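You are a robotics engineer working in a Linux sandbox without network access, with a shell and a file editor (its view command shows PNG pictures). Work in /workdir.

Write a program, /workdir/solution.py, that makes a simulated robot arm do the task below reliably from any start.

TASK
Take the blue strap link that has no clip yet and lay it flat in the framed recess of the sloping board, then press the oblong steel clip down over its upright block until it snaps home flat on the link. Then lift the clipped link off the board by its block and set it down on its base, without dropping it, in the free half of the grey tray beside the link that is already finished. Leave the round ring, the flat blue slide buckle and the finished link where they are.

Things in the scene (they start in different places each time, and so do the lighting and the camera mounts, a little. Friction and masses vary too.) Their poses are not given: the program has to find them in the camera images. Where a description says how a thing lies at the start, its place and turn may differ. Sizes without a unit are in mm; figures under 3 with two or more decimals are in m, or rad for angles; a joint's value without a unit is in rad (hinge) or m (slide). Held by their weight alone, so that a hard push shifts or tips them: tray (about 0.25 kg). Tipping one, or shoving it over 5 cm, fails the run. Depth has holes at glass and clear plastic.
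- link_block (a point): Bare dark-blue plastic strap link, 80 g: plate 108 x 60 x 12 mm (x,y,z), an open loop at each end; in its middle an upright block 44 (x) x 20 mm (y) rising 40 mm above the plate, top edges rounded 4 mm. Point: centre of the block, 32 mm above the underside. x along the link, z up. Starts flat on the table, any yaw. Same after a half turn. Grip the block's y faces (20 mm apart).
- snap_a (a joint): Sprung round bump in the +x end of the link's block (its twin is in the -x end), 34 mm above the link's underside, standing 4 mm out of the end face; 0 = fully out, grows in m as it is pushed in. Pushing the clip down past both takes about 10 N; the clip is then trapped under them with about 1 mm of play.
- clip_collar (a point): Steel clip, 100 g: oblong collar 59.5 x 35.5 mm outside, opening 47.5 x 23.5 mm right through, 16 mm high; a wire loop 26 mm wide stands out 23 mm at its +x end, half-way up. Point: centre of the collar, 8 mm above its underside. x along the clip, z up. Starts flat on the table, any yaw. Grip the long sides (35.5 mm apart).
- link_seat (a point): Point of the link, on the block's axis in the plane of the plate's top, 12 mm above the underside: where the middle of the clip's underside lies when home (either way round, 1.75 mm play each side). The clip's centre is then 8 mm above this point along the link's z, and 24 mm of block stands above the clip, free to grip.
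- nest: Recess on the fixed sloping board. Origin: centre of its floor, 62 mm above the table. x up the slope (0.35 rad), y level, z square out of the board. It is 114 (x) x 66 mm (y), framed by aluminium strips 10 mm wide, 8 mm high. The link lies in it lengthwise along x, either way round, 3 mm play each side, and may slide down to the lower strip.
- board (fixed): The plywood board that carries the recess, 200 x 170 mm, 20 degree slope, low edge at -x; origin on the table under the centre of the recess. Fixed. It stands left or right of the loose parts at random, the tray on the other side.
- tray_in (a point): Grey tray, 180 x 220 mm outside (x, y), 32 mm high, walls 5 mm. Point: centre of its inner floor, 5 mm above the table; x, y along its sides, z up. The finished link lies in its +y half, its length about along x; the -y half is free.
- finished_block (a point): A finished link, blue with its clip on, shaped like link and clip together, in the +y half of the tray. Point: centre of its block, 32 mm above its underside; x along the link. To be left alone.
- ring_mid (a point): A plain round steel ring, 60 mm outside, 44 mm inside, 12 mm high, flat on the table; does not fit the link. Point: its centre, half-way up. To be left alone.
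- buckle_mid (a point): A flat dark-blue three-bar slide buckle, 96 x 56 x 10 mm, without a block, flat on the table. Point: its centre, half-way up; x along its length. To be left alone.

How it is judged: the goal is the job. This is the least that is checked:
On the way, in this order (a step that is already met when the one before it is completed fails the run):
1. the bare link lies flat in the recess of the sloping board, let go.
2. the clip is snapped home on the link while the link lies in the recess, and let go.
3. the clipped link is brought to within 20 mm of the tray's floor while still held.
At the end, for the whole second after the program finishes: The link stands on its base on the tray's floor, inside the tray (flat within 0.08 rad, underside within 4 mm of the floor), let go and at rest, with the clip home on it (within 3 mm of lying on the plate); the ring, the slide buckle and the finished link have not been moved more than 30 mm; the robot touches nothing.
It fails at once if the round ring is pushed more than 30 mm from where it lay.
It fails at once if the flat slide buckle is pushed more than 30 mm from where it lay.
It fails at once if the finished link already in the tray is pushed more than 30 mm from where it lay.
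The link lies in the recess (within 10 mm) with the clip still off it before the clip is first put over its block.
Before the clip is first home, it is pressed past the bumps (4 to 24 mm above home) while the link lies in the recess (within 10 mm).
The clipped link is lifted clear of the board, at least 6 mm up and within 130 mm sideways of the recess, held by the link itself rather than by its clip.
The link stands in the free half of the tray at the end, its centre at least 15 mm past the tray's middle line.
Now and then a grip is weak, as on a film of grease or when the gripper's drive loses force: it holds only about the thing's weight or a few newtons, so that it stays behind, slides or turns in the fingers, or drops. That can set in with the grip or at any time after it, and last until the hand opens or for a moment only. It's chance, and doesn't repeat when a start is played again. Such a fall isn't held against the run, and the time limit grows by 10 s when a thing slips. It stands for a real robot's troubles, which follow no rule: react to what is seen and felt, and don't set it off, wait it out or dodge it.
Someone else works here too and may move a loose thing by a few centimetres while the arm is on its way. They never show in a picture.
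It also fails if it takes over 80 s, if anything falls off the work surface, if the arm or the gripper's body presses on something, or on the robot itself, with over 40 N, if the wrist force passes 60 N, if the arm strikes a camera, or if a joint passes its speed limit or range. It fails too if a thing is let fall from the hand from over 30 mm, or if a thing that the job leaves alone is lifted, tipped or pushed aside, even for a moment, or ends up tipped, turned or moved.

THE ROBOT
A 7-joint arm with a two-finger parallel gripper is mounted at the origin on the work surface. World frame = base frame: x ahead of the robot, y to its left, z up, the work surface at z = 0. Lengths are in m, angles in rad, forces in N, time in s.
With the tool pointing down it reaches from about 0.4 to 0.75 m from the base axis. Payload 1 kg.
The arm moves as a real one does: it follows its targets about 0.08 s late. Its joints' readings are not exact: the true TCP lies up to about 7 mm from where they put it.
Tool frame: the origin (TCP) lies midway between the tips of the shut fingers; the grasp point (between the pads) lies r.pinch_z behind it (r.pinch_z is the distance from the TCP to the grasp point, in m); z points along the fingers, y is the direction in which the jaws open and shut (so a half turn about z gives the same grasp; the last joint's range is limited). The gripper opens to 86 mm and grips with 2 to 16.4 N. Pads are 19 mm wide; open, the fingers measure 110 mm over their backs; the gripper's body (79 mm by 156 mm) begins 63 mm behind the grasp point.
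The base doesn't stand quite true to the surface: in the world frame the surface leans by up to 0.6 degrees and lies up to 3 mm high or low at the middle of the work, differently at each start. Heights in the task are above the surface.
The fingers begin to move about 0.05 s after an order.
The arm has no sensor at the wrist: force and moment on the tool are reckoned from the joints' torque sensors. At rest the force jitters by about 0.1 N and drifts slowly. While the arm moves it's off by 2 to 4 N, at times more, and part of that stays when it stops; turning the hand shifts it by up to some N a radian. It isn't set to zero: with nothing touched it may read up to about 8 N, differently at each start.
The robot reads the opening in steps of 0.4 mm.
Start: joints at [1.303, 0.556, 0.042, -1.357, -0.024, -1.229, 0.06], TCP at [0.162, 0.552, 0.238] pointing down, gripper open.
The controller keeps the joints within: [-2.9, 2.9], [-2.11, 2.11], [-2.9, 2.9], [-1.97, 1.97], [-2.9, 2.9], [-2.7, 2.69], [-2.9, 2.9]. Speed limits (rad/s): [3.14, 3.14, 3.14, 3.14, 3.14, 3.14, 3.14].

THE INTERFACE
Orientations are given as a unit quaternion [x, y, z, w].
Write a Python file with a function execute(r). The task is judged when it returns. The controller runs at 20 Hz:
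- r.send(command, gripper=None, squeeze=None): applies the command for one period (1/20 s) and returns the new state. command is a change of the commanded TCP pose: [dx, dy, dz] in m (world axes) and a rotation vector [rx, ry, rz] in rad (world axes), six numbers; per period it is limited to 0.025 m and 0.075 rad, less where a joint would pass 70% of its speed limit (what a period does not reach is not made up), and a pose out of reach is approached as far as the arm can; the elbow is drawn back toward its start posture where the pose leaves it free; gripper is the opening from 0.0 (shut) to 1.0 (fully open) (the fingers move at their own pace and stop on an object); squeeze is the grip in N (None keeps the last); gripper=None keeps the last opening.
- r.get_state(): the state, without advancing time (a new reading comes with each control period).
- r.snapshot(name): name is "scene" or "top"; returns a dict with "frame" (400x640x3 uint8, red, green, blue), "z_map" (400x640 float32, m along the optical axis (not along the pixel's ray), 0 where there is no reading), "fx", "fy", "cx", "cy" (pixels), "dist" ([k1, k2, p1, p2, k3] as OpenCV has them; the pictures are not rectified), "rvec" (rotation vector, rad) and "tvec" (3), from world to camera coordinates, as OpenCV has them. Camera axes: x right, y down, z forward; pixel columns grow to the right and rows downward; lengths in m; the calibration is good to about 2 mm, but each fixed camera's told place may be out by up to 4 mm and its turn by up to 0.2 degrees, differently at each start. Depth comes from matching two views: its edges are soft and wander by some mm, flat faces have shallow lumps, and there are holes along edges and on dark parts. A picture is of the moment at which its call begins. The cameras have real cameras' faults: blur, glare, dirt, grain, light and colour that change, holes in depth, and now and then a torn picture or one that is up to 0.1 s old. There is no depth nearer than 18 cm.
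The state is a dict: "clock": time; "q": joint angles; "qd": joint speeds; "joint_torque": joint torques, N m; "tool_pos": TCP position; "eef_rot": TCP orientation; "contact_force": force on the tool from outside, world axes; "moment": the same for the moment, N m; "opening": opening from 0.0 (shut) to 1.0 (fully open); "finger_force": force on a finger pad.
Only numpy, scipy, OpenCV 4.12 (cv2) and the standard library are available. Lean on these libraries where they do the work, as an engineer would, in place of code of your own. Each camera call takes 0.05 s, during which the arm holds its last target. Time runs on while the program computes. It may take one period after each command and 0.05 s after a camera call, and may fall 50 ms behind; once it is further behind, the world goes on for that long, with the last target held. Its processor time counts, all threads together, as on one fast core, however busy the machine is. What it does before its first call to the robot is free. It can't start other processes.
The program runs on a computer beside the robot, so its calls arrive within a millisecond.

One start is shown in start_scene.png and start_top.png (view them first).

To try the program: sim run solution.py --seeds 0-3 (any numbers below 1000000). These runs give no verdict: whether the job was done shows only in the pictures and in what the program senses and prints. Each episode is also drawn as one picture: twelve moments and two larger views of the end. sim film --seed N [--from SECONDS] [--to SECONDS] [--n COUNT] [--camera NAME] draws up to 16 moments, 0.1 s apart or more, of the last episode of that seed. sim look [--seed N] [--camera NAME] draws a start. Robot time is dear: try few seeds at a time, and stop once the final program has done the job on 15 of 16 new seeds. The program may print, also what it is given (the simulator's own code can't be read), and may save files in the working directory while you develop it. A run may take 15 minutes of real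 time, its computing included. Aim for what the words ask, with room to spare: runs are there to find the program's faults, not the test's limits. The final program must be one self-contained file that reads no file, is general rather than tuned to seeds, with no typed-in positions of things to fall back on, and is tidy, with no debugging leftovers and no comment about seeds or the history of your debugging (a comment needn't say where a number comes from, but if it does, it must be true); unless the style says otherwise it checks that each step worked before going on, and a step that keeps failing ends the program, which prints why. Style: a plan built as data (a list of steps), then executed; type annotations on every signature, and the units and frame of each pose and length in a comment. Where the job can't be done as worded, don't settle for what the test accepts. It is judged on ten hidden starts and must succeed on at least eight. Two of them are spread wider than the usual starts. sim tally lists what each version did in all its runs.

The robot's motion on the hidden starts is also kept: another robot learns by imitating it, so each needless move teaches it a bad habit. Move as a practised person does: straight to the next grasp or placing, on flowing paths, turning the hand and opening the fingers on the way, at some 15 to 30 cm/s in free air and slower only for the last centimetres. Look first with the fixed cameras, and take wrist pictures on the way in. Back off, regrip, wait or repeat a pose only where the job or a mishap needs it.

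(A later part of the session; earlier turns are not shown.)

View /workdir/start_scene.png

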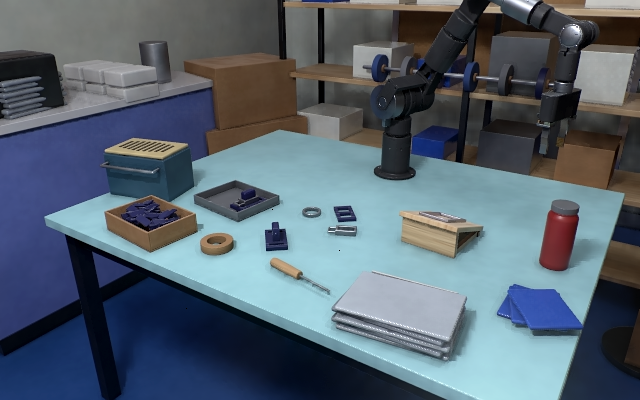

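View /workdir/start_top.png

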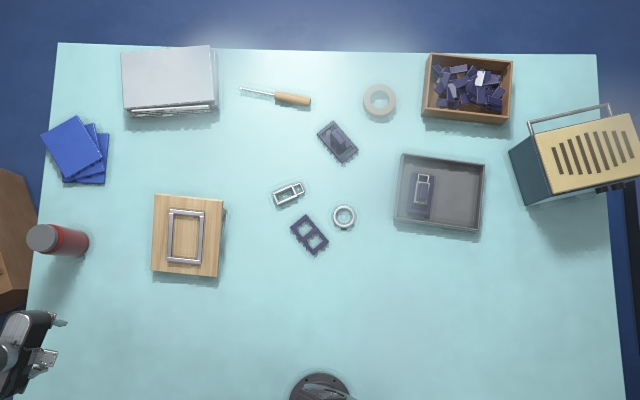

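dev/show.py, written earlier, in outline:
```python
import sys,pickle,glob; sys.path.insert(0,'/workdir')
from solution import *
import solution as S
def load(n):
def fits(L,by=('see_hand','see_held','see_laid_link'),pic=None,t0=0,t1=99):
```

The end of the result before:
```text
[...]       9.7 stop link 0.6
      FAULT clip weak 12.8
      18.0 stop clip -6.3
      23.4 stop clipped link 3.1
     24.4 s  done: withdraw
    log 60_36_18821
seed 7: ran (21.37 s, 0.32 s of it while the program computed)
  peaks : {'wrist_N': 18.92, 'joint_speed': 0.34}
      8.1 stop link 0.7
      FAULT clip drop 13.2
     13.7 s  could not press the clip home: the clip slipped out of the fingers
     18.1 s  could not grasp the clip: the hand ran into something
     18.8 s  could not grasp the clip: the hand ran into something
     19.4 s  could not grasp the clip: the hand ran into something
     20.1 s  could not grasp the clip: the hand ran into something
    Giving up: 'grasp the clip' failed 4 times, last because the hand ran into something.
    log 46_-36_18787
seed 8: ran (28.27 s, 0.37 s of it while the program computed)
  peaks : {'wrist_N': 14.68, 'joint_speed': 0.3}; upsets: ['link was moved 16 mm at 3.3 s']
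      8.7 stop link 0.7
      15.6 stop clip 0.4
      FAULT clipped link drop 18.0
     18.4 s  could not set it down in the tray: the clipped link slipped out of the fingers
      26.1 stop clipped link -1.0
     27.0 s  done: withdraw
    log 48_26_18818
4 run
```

```bash
cd /workdir && sim film --seed 5 --from 6 --to 21 --n 16; sim film --seed 7 --from 13 --to 20.5 --n 16; sim film --seed 6 --from 14 --to 25.5 --n 16;  sim film --seed 8 --from 17.5 --to 28 --n 16; ls *.png | head -40
```

```text
picture: /workdir/pics/part_1_5.png
picture: /workdir/pics/part_2_7.png
picture: /workdir/pics/part_3_6.png
picture: /workdir/pics/part_4_8.png
start_scene.png
start_top.png
```

View /workdir/pics/part_1_5.png

View /workdir/pics/part_2_7.png

View /workdir/pics/part_3_6.png

View /workdir/pics/part_4_8.png

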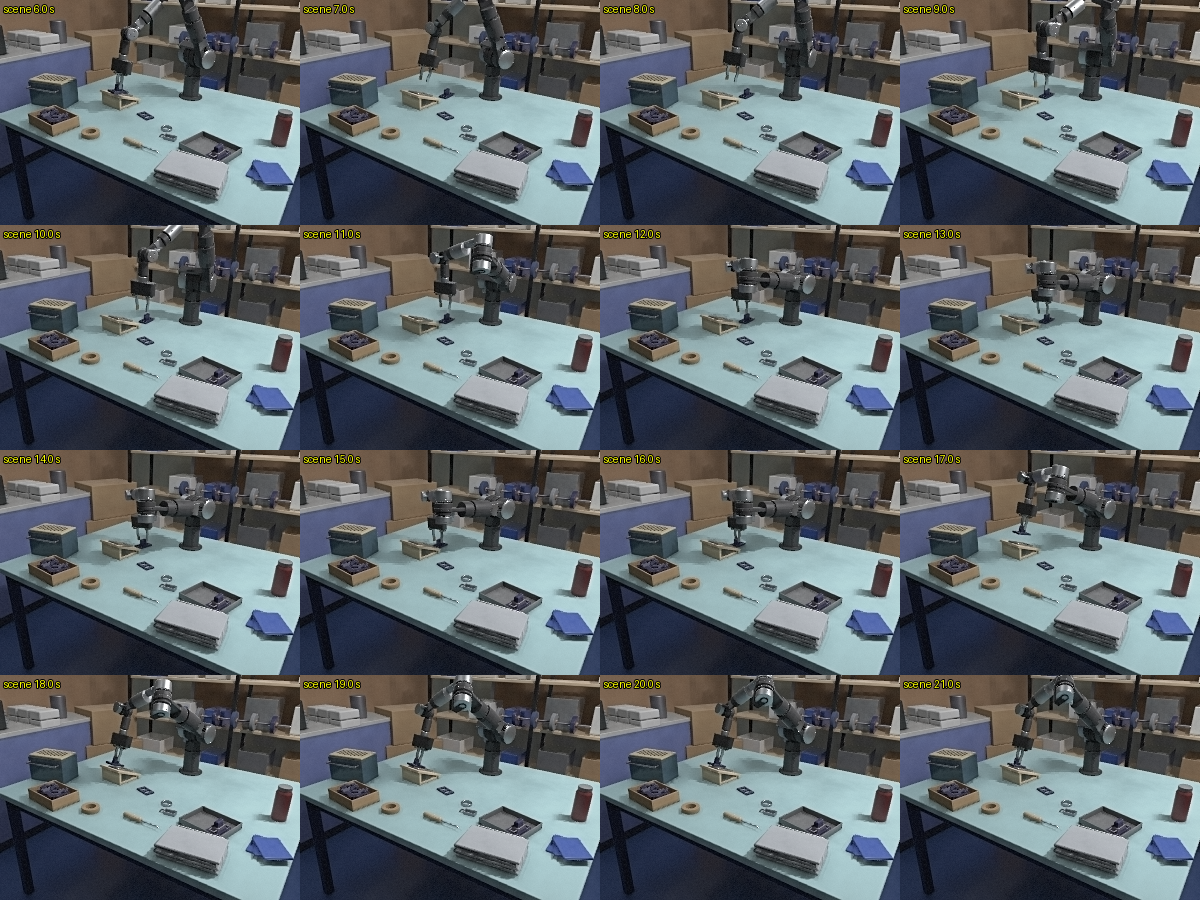

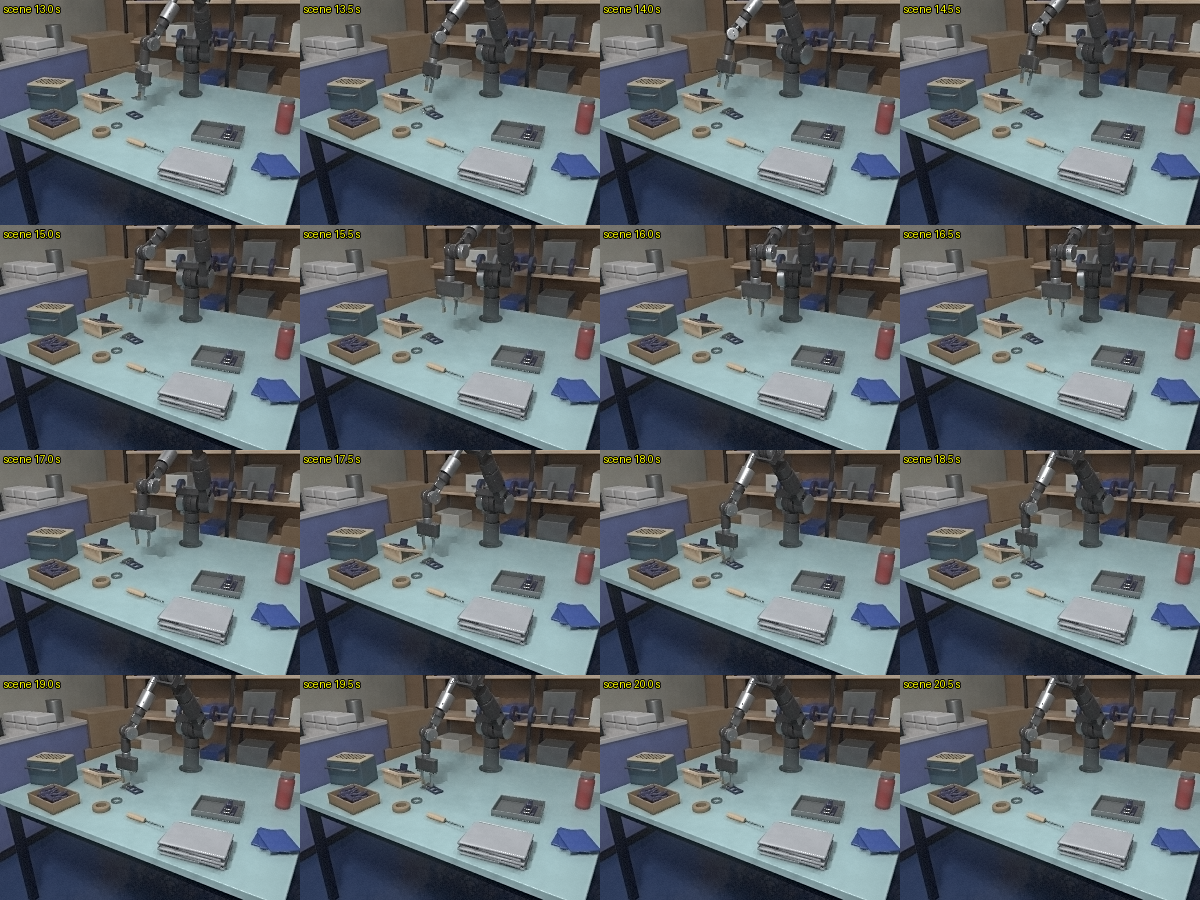

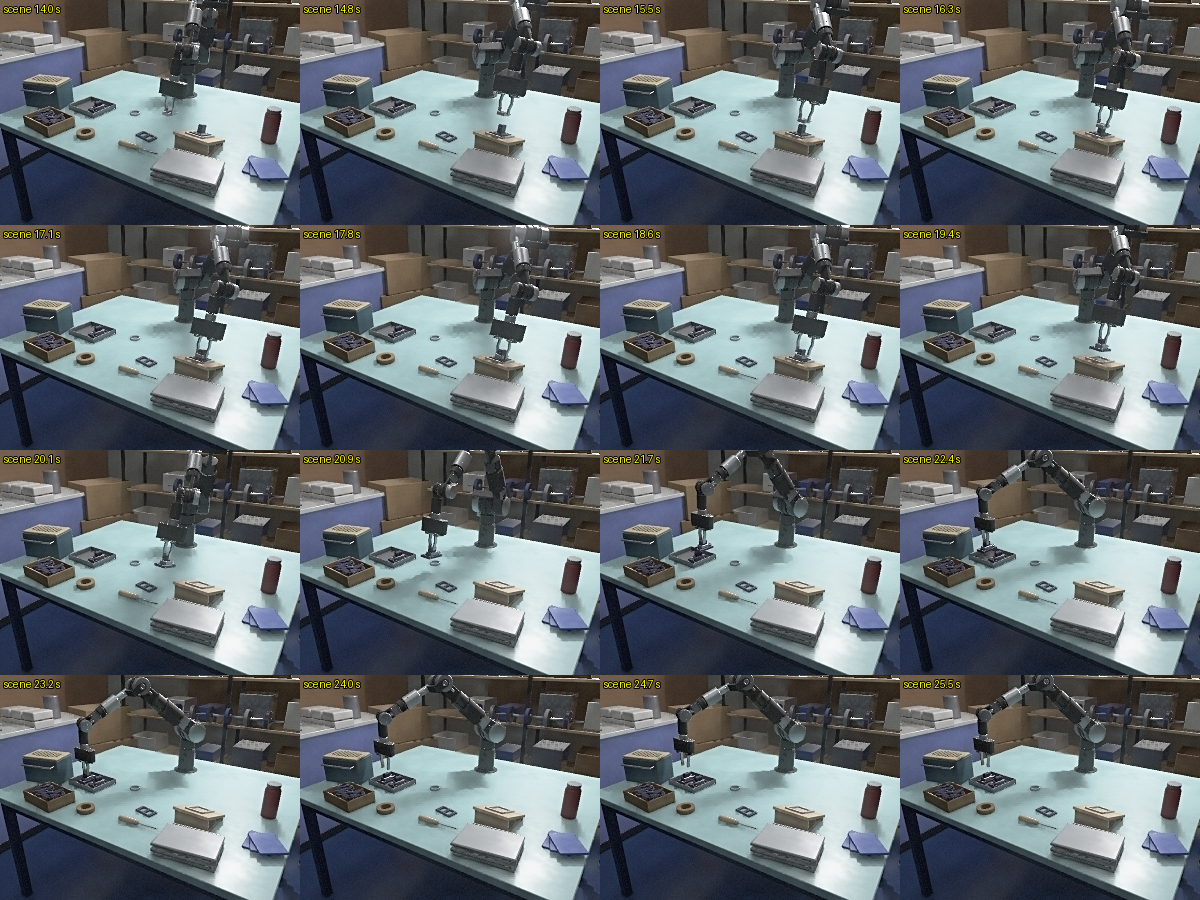

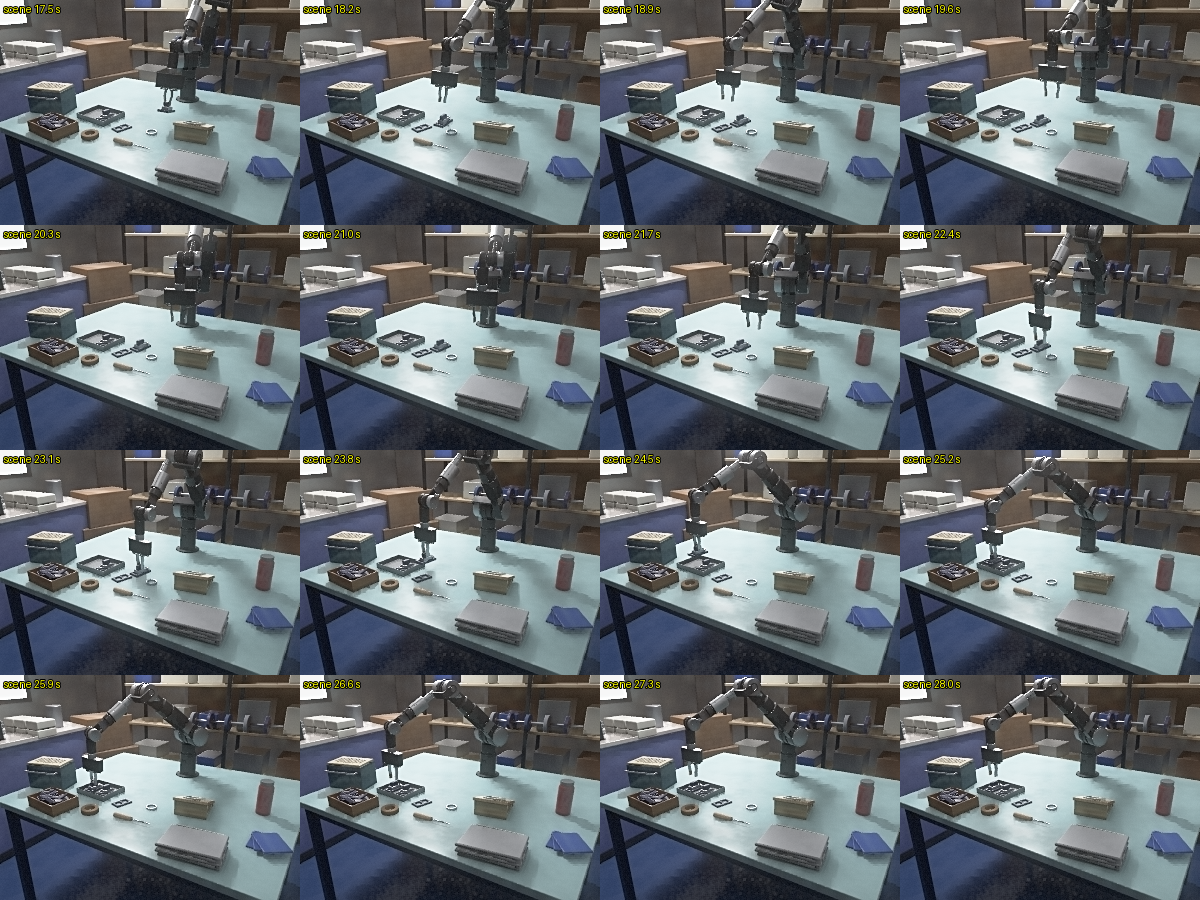

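```bash
cd /workdir/dev && python3 - <<'E'
from show import *
L=load('18846')
np.set_printoptions(precision=2)
for l,n in list(zip(L['log'],L['log'][1:]))[::4]:
    if 6<l['clock']<20:
        h=hand_of(l); print('%.1f'%l['clock'],'r %.3f z %.3f'%(np.hypot(*h[:2,3]),h[2,3]),'q',l['q'],'err',mm(h,n['aim']).round(0),'F',l['contact_force'].round(0))
fits(L,by=None,t0=6,t1=22)
E
python3 show.py 18787 all 13.5 21 | cut -c1-200
```

View /workdir/pics/fit.png

```text
6.1 r 0.513 z 0.141 q [-0.43  0.46 -0.08 -1.87  0.22 -0.58 -0.46] err [ 15.  10.   1.  -6.  19. -11.] F [ 2. -2. -1.]
6.3 r 0.485 z 0.140 q [-0.51  0.42 -0.13 -1.96  0.41 -0.53 -0.79] err [11.  9.  1.  1.  8. -2.] F [ 1. -2. -1.]
6.5 r 0.474 z 0.144 q [-0.49  0.43 -0.27 -1.96  0.61 -0.55 -1.07] err [12.  3.  5. -5. -9. -0.] F [ 3. -2. -0.]
6.7 r 0.464 z 0.143 q [-0.49  0.45 -0.36 -1.96  0.72 -0.59 -1.24] err [  8.  -1.   6.  -7. -13.   2.] F [ 2. -4.  0.]
6.9 r 0.461 z 0.140 q [-0.49  0.46 -0.39 -1.96  0.75 -0.6  -1.29] err [  3.  -2.   3.  -4. -10.   1.] F [ 2. -3. -0.]
7.1 r 0.454 z 0.140 q [-0.48  0.46 -0.4  -1.96  0.74 -0.62 -1.27] err [-2.  1. -8.  4.  5. -3.] F [ 2. -3. -1.]
7.3 r 0.449 z 0.153 q [-0.44  0.44 -0.43 -1.96  0.71 -0.64 -1.23] err [-7. -5. -3.  2.  5. -6.] F [ 0. -3.  0.]
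7.5 r 0.446 z 0.161 q [-0.35  0.42 -0.46 -1.96  0.67 -0.64 -1.13] err [-9. -9. -1.  3. -3. -7.] F [ 2. -2.  0.]
7.7 r 0.448 z 0.170 q [-0.2   0.43 -0.5  -1.93  0.61 -0.66 -0.97] err [ -7.  -9.   2.   4. -19.  -7.] F [ 1. -3.  0.]
7.9 r 0.452 z 0.172 q [-0.06  0.46 -0.54 -1.88  0.54 -0.71 -0.81] err [ -8.  -9.   2.   5. -24.  -7.] F [ 2. -3. -0.]
8.1 r 0.461 z 0.176 q [ 0.07  0.52 -0.57 -1.79  0.47 -0.8  -0.64] err [-11. -12.   1.   6. -30. -10.] F [ 2. -3. -0.]
8.3 r 0.477 z 0.181 q [ 0.16  0.58 -0.57 -1.68  0.4  -0.92 -0.48] err [-12. -16.   1.   2. -26. -13.] F [ 3. -3.  1.]
8.5 r 0.496 z 0.184 q [ 0.21  0.62 -0.52 -1.58  0.35 -1.02 -0.35] err [ -8. -10.   0.   2. -11.  -6.] F [ 4. -2.  0.]
8.7 r 0.509 z 0.187 q [ 0.23  0.63 -0.48 -1.52  0.32 -1.06 -0.28] err [-5. -5.  1.  2. -2. -5.] F [ 3. -3. -0.]
8.9 r 0.515 z 0.186 q [ 0.23  0.63 -0.44 -1.51  0.3  -1.07 -0.24] err [-2.  0. -0.  1.  1.  1.] F [ 3. -3. -0.]
9.4 r 0.518 z 0.186 q [ 0.21  0.63 -0.41 -1.51  0.27 -1.06 -0.22] err [ 3.  2. -0.  1.  1.  1.] F [ 3. -2.  0.]
9.6 r 0.503 z 0.183 q [ 0.19  0.59 -0.4  -1.57  0.26 -1.03 -0.23] err [14.  8.  3.  0. -3. -2.] F [ 5. -1.  1.]
9.8 r 0.464 z 0.173 q [ 0.15  0.54 -0.4  -1.7   0.25 -0.95 -0.3 ] err [17.  9.  5. -2. -3. -5.] F [ 3. -3.  1.]
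10.0 r 0.426 z 0.162 q [ 0.09  0.48 -0.4  -1.83  0.26 -0.87 -0.41] err [18. 10.  5. -3. -2.  4.] F [ 4. -3. -1.]
10.2 r 0.390 z 0.151 q [ 0.02  0.45 -0.44 -1.93  0.29 -0.81 -0.56] err [17.  9.  5. -3. -3.  5.] F [ 5. -2. -1.]
10.4 r 0.366 z 0.144 q [ 0.06  0.51 -0.63 -1.96  0.47 -0.81 -0.83] err [ 15.   4.   6.  -3. -14.   1.] F [ 3. -2. -1.]
10.6 r 0.346 z 0.135 q [ 0.11  0.64 -0.87 -1.96  0.71 -0.88 -1.17] err [ 16.   6.   5.   0. -11.   4.] F [ 4. -3. -0.]
10.9 r 0.327 z 0.126 q [ 0.09  0.9  -1.18 -1.96  1.03 -1.09 -1.59] err [14.  8.  4. 10. -8.  5.] F [ 2. -5. -1.]
11.1 r 0.320 z 0.118 q [ 0.02  1.19 -1.43 -1.96  1.24 -1.36 -1.88] err [11.  3. -1.  8. 13.  1.] F [ 4. -3. -1.]
11.3 r 0.320 z 0.117 q [-0.06  1.22 -1.46 -1.96  1.27 -1.41 -1.99] err [20.  1.  4. 11.  7.  6.] F [ 4. -2. -1.]
11.5 r 0.319 z 0.111 q [-0.17  1.25 -1.46 -1.96  1.28 -1.42 -2.1 ] err [25. -5. 13. 11.  7.  5.] F [ 3. -2. -0.]
11.7 r 0.323 z 0.089 q [-0.28  1.31 -1.45 -1.96  1.34 -1.43 -2.22] err [ 23. -16.  21.  16.  11.   6.] F [ 4. -4.  0.]
11.9 r 0.325 z 0.064 q [-0.31  1.38 -1.43 -1.96  1.39 -1.44 -2.26] err [ 20. -23.  21.  26.  18.   3.] F [ 4. -3. -1.]
12.1 r 0.324 z 0.044 q [-0.32  1.43 -1.42 -1.96  1.43 -1.45 -2.28] err [ 19. -22.  18.  35.  25.   1.] F [ 6. -9. 16.]
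12.3 r 0.345 z 0.049 q [-0.33  1.45 -1.43 -1.87  1.4  -1.5  -2.21] err [ 14. -16.   0.  28.  16.   7.] F [  7. -10.  -0.]
12.5 r 0.334 z 0.062 q [-0.33  1.42 -1.45 -1.9   1.37 -1.49 -2.22] err [ 13. -19.   4.  35.  29.  -3.] F [ 3. -4. -1.]
12.7 r 0.315 z 0.065 q [-0.32  1.39 -1.44 -1.97  1.38 -1.46 -2.27] err [ 11. -16.  15.  34.  29.  -9.] F [ 3. -2.  1.]
12.9 r 0.322 z 0.049 q [-0.32  1.42 -1.42 -1.97  1.42 -1.45 -2.28] err [ 17. -21.  17.  34.  24.  -1.] F [ 5. -3. -1.]
13.1 r 0.321 z 0.043 q [-0.32  1.45 -1.43 -1.96  1.44 -1.47 -2.28] err [-0. -0. -3.  3.  2. -3.] F [ 4. -6. 39.]
13.3 r 0.338 z 0.052 q [-0.33  1.45 -1.45 -1.88  1.39 -1.51 -2.21] err [ 12. -14.  -4.  38.  26.   6.] F [ 5. -1. -1.]
13.5 r 0.319 z 0.062 q [-0.32  1.41 -1.45 -1.95  1.37 -1.47 -2.26] err [ 12. -16.   6.  41.  32.  -1.] F [ 3. -2. -2.]
13.7 r 0.320 z 0.055 q [-0.32  1.41 -1.43 -1.97  1.41 -1.45 -2.28] err [ 16. -20.  17.  34.  22.   1.] F [ 3. -4.  0.]
13.9 r 0.322 z 0.038 q [-0.32  1.45 -1.42 -1.97  1.45 -1.45 -2.29] err [ 16. -22.  13.  38.  27.   4.] F [ 4. -3.  1.]
14.1 r 0.325 z 0.027 q [-0.35  1.47 -1.41 -1.97  1.48 -1.46 -2.32] err [ 12. -29.   9.  33.  23.  -0.] F [ 3. -2. -0.]
14.3 r 0.328 z 0.023 q [-0.36  1.48 -1.41 -1.97  1.5  -1.46 -2.34] err [ 10. -34.   8.  27.  14.  -1.] F [ 4. -2. -0.]
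14.6 r 0.334 z 0.022 q [-0.37  1.49 -1.41 -1.95  1.5  -1.46 -2.3 ] err [  4. -29.   4.  23.  13.  41.] F [ 2. -3.  0.]
14.8 r 0.353 z 0.022 q [-0.37  1.48 -1.4  -1.9   1.5  -1.46 -2.14] err [ 10. -33.   3.  25.  10.  17.] F [ 3. -3.  1.]
15.0 r 0.356 z 0.021 q [-0.37  1.48 -1.4  -1.89  1.5  -1.47 -2.12] err [ 10. -33.   2.  28.   8.   0.] F [ 2. -3.  0.]
15.2 r 0.358 z 0.024 q [-0.37  1.48 -1.41 -1.89  1.5  -1.47 -2.11] err [ 12. -34.   5.  21.   2.  -1.] F [ 2. -3.  0.]
15.4 r 0.359 z 0.024 q [-0.37  1.48 -1.41 -1.89  1.5  -1.46 -2.11] err [ 12. -35.   5.  13.   1.  -1.] F [ 3. -3. -1.]
15.6 r 0.359 z 0.024 q [-0.36  1.48 -1.41 -1.9   1.51 -1.46 -2.12] err [ 12. -35.   5.  10.  -0.   0.] F [ 3. -3. -1.]
15.8 r 0.359 z 0.024 q [-0.36  1.48 -1.41 -1.9   1.51 -1.46 -2.12] err [ 12. -34.   5.   8.   1.   0.] F [ 3. -3. -0.]
16.0 r 0.359 z 0.025 q [-0.36  1.48 -1.41 -1.9   1.51 -1.46 -2.12] err [ 12. -35.   3.   5.   0.   0.] F [ 2. -3. -2.]
16.2 r 0.357 z 0.036 q [-0.36  1.45 -1.42 -1.9   1.48 -1.46 -2.11] err [ 10. -33.  -3.   8.   3.  -5.] F [ 4. -3. -6.]
16.4 r 0.364 z 0.059 q [-0.35  1.41 -1.44 -1.88  1.44 -1.47 -2.07] err [  2. -34.  -4.   8.  12.  -6.] F [ 4. -4. -1.]
16.6 r 0.390 z 0.086 q [-0.31  1.34 -1.45 -1.83  1.42 -1.48 -1.99] err [ -6. -34.  -3.  12.  42.   1.] F [ 2. -3. -3.]
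16.8 r 0.425 z 0.112 q [-0.28  1.27 -1.45 -1.8   1.47 -1.49 -1.93] err [ -8. -34.  -1.  10.  48.   9.] F [ 1. -3. -0.]
17.0 r 0.462 z 0.136 q [-0.24  1.2  -1.43 -1.76  1.51 -1.47 -1.87] err [ -4. -35.   4.   8.  26.  16.] F [ 2. -3. -2.]
17.2 r 0.490 z 0.138 q [-0.22  1.17 -1.38 -1.72  1.53 -1.42 -1.81] err [  6. -35.  10.   5.  10.  22.] F [ 3. -2. -1.]
17.4 r 0.500 z 0.122 q [-0.21  1.15 -1.31 -1.71  1.53 -1.34 -1.79] err [ 11. -35.   5.   5.   4.  21.] F [ 1. -3. -1.]
17.6 r 0.503 z 0.116 q [-0.22  1.12 -1.25 -1.71  1.5  -1.28 -1.78] err [ 13. -34.   1.   6.   2.  24.] F [ 1. -3. -1.]
17.9 r 0.503 z 0.110 q [-0.22  1.09 -1.19 -1.72  1.48 -1.23 -1.78] err [ 15. -35.   0.   8.   1.  19.] F [ 2. -3. -1.]
18.1 r 0.499 z 0.101 q [-0.24  1.06 -1.14 -1.74  1.47 -1.18 -1.79] err [ 14. -35.  -1.   8.   1.  13.] F [ 1. -3. -1.]
18.3 r 0.494 z 0.098 q [-0.25  1.04 -1.11 -1.76  1.45 -1.15 -1.81] err [ 12. -35.  -2.   6.   0.  12.] F [ 1. -3. -0.]
18.5 r 0.493 z 0.096 q [-0.25  1.02 -1.09 -1.77  1.44 -1.12 -1.81] err [ 12. -35.  -3.   6.  -0.  15.] F [ 2. -3. -1.]
18.7 r 0.493 z 0.096 q [-0.26  1.01 -1.07 -1.77  1.43 -1.1  -1.8 ] err [ 12. -35.  -3.   6.   0.  12.] F [ 1. -2.  0.]
18.9 r 0.493 z 0.095 q [-0.26  0.99 -1.05 -1.77  1.42 -1.09 -1.79] err [ 11. -35.  -3.   5.   0.  10.] F [ 0. -2.  2.]
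19.1 r 0.494 z 0.094 q [-0.27  0.98 -1.03 -1.77  1.41 -1.07 -1.79] err [ 11. -35.  -4.   4.   0.   8.] F [-1. -2.  3.]
19.3 r 0.494 z 0.094 q [-0.27  0.97 -1.02 -1.78  1.4  -1.05 -1.78] err [ 11. -36.  -3.   2.  -1.   6.] F [-1. -3.  5.]
19.6 r 0.495 z 0.093 q [-0.28  0.96 -1.   -1.78  1.39 -1.03 -1.78] err [ 11. -36.  -2.   2.  -2.   6.] F [-3. -1. 17.]
19.8 r 0.492 z 0.095 q [-0.28  0.94 -0.99 -1.78  1.37 -1.03 -1.77] err [ 11. -34.  -8.   6.  -0.   4.] F [ 2. -3. -1.]
9.23 settle LINK ['t', 's'] sup 0.02 d [ 1.16 -1.17 -0.   -0.    0.   20.46] at [ 580.19 -135.6    -2.29] nest off [ 1.73 -3.93  3.23]
9.23 find_again LINK ['t', 's'] sup 0.07 d [-2.32 -2.05 -0.14  7.   30.85 -3.21] at [ 577.3  -136.72   -2.44] nest off [ 1.73 -3.93  3.23]
9.23 settle LINK ['t', 's'] sup 0.72 d [ -0.14   0.78  -0.     0.    -0.   -54.2 ] at [ 169.27 -244.15   -4.08] nest off [ 1.73 -3.93  3.23]
9.23 find_again LINK ['t', 's'] sup 0.77 d [  0.17   0.47   0.64  51.49 -22.25   2.44] at [ 169.43 -243.68   -3.43] nest off [ 1.73 -3.93  3.23]
9.23 settle LINK ['t', 's'] sup 0.12 d [-0.3  -3.21  0.    0.    0.   -9.13] at [ 201.4  -257.89   -4.18] nest off [ 1.73 -3.93  3.23]
9.23 find_again LINK ['t', 's'] sup 0.14 d [ -0.81  -1.68   2.28 -24.33   4.88 -61.26] at [ 199.54 -257.9    -1.9 ] nest off [ 1.73 -3.93  3.23]
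10.68 follow LINK ['t'] sup 0.74 d [-0.07  0.11  0.   -0.    0.   -0.69] at [ 169.36 -243.57   -3.42] nest off [ 1.73 -3.93  3.23]
10.68 settle LINK ['t'] sup 0.74 d [-0.07  0.13  0.   -0.   -0.   -0.94] at [ 169.35 -243.55   -3.42] nest off [ 1.73 -3.93  3.23]
11.58 follow LINK ['s'] sup 0.77 d [ 0.37 -0.49  0.   -0.   -0.    3.66] at [ 169.81 -244.16   -3.45] nest off [ 1.73 -3.93  3.23]
11.58 settle LINK ['s'] sup 0.80 d [ 0.93 -0.74  0.   -0.    0.   28.22] at [ 170.37 -244.4    -3.45] nest off [ 1.73 -3.93  3.23]
14.43 see_hand HAND ['s', 't'] sup 0.64 d [ 0.01 -0.89 -2.79  0.   -0.   -0.  ] at [ 173.36 -279.63   20.93] nest off [ 1.73 -3.93  3.23]
14.43 follow LINK ['s', 't'] sup 0.10 d [-0.49  0.07  0.   -0.    0.   -0.94] at [ 168.93 -243.62   -3.43] nest off [-4.25 -3.76 -1.71]
14.43 settle LINK ['s', 't'] sup 0.62 d [ 1.55 -0.27  0.    0.   -0.   46.26] at [ 187.36 -265.07   -4.37] nest off [-4.25 -3.76 -1.71]
17.73 see_hand HAND ['s', 't'] sup 0.75 d [ 1.02  1.33  0.87 -0.    0.   -0.  ] at [ 378.76 -334.42  115.56] nest off [-3.16 -3.79 -0.81]
17.73 see_held LINK ['s', 't'] sup 0.38 d [-1.49 -0.06  1.09  0.    1.02  0.04] at [ 375.67 -333.87   83.96] nest [ 11.24 -35.96  24.31   7.15   2.1   24.36]
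17.73 see_held LINK ['s', 't'] sup 0.72 d [2.19 0.26 3.58 0.   3.72 0.59] at [ 389.41 -336.57   90.03] nest [ 26.44 -36.78  25.23   7.12   4.8   24.92]
19.58 see_hand HAND ['s', 't'] sup 0.76 d [ 0.5   0.49  2.02 -0.   -0.    0.  ] at [ 368.41 -332.61   93.14] nest off [-2.69 -5.69  0.11]
19.58 see_held LINK ['s', 't'] sup 0.71 d [ 0.59  0.16 -0.16 -0.   -2.63  0.81] at [ 380.04 -333.65   67.79] nest [  9.73 -35.35   7.63   1.41  -3.95   7.07]
19.58 see_held LINK ['s', 't'] sup 0.72 d [  0.38   0.21  -0.24   0.   -14.03   0.87] at [ 380.3  -333.64   67.82] nest [  9.97 -35.31   7.58   1.44 -15.34   7.12]
20.53 see_hand HAND ['s', 't'] sup 0.79 d [-0.85 -2.29  0.24 -0.    0.    0.  ] at [ 367.28 -329.22   98.34] nest off [-3.28 -6.42 -0.38]
20.53 see_held LINK ['s', 't'] sup 0.68 d [ 0.06  0.04  0.72 -0.   -0.24  0.73] at [ 378.63 -330.3    73.64] nest [ 10.   -32.15  13.73   3.32  -0.27   6.29]
20.53 see_held LINK ['s', 't'] sup 0.68 d [ 0.16  0.09  0.99 -0.    1.61  0.75] at [ 378.57 -330.25   73.89] nest [ 10.02 -32.1   13.99   3.31   1.58   6.31]
21.74 see_hand HAND ['s', 't'] sup 0.76 d [-0.29 -0.65  1.87  0.   -0.   -0.  ] at [ 368.82 -329.9    92.84] nest off [-3.07 -6.31 -0.65]
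21.74 see_held LINK ['s', 't'] sup 0.70 d [-0.2  -0.06 -0.17 -0.   -2.17  0.47] at [ 380.13 -331.1    67.95] nest [  9.54 -32.81   7.85   2.7   -3.66   3.35]
21.74 see_held LINK ['s', 't'] sup 0.72 d [ -0.49  -0.05  -0.34  -0.   -12.86   0.56] at [ 380.29 -331.11   67.86] nest [  9.66 -32.8    7.71   2.69 -14.36   3.42]
16.25 settle CLIP ['t', 's'] sup 0.51 d [  0.5   0.6   0.   -0.    0.  -41.5] at [ 462.3 -181.     2. ] nest off [ 5.7 -3.2  5.2]
16.25 find_again CLIP ['t', 's'] sup 0.53 d [ -0.9   0.2   2.8 -13.4  49.4  -4.9] at [ 461.4 -180.7    4.7] nest off [ 5.7 -3.2  5.2]
16.25 settle CLIP ['t', 's'] sup 0.05 d [ 1.6  1.8  0.  -0.   0.  41.9] at [ 695.4 -177.     3.5] nest off [ 5.7 -3.2  5.2]
16.25 find_again CLIP ['t', 's'] sup 0.06 d [  0.5   1.   -1.9 -12.3 -10.  -10.7] at [ 695.9 -176.     1.6] nest off [ 5.7 -3.2  5.2]
16.25 settle CLIP ['t', 's'] sup 0.15 d [   0.3   -0.3   -0.     0.     0.  -102.5] at [ 463.  -150.9    2.2] nest off [ 5.7 -3.2  5.2]
16.25 find_again CLIP ['t', 's'] sup 0.20 d [   1.8   -0.1    1.6   21.   -27.6 -101.7] at [ 464.8 -151.     3.8] nest off [ 5.7 -3.2  5.2]
17.02 follow CLIP ['t'] sup 0.55 d [ 0.1  0.1 -0.   0.   0.  -0.4] at [ 462.3 -180.9    2. ] nest off [ 2.5 -4.9  4.1]
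17.02 settle CLIP ['t'] sup 0.55 d [ 0.1  0.1 -0.   0.   0.  -1. ] at [ 462.3 -180.9    2. ] nest off [ 2.5 -4.9  4.1]
17.57 follow CLIP ['s'] sup 0.33 d [-0.4 -0.5 -0.   0.   0.  -0.4] at [ 461.8 -181.4    2. ] nest off [ 2.5 -4.9  4.1]
17.57 settle CLIP ['s'] sup 0.33 d [-1.7 -2.5 -0.   0.   0.  19.1] at [ 460.3 -183.2    1.9] nest off [ 2.5 -4.9  4.1]
```

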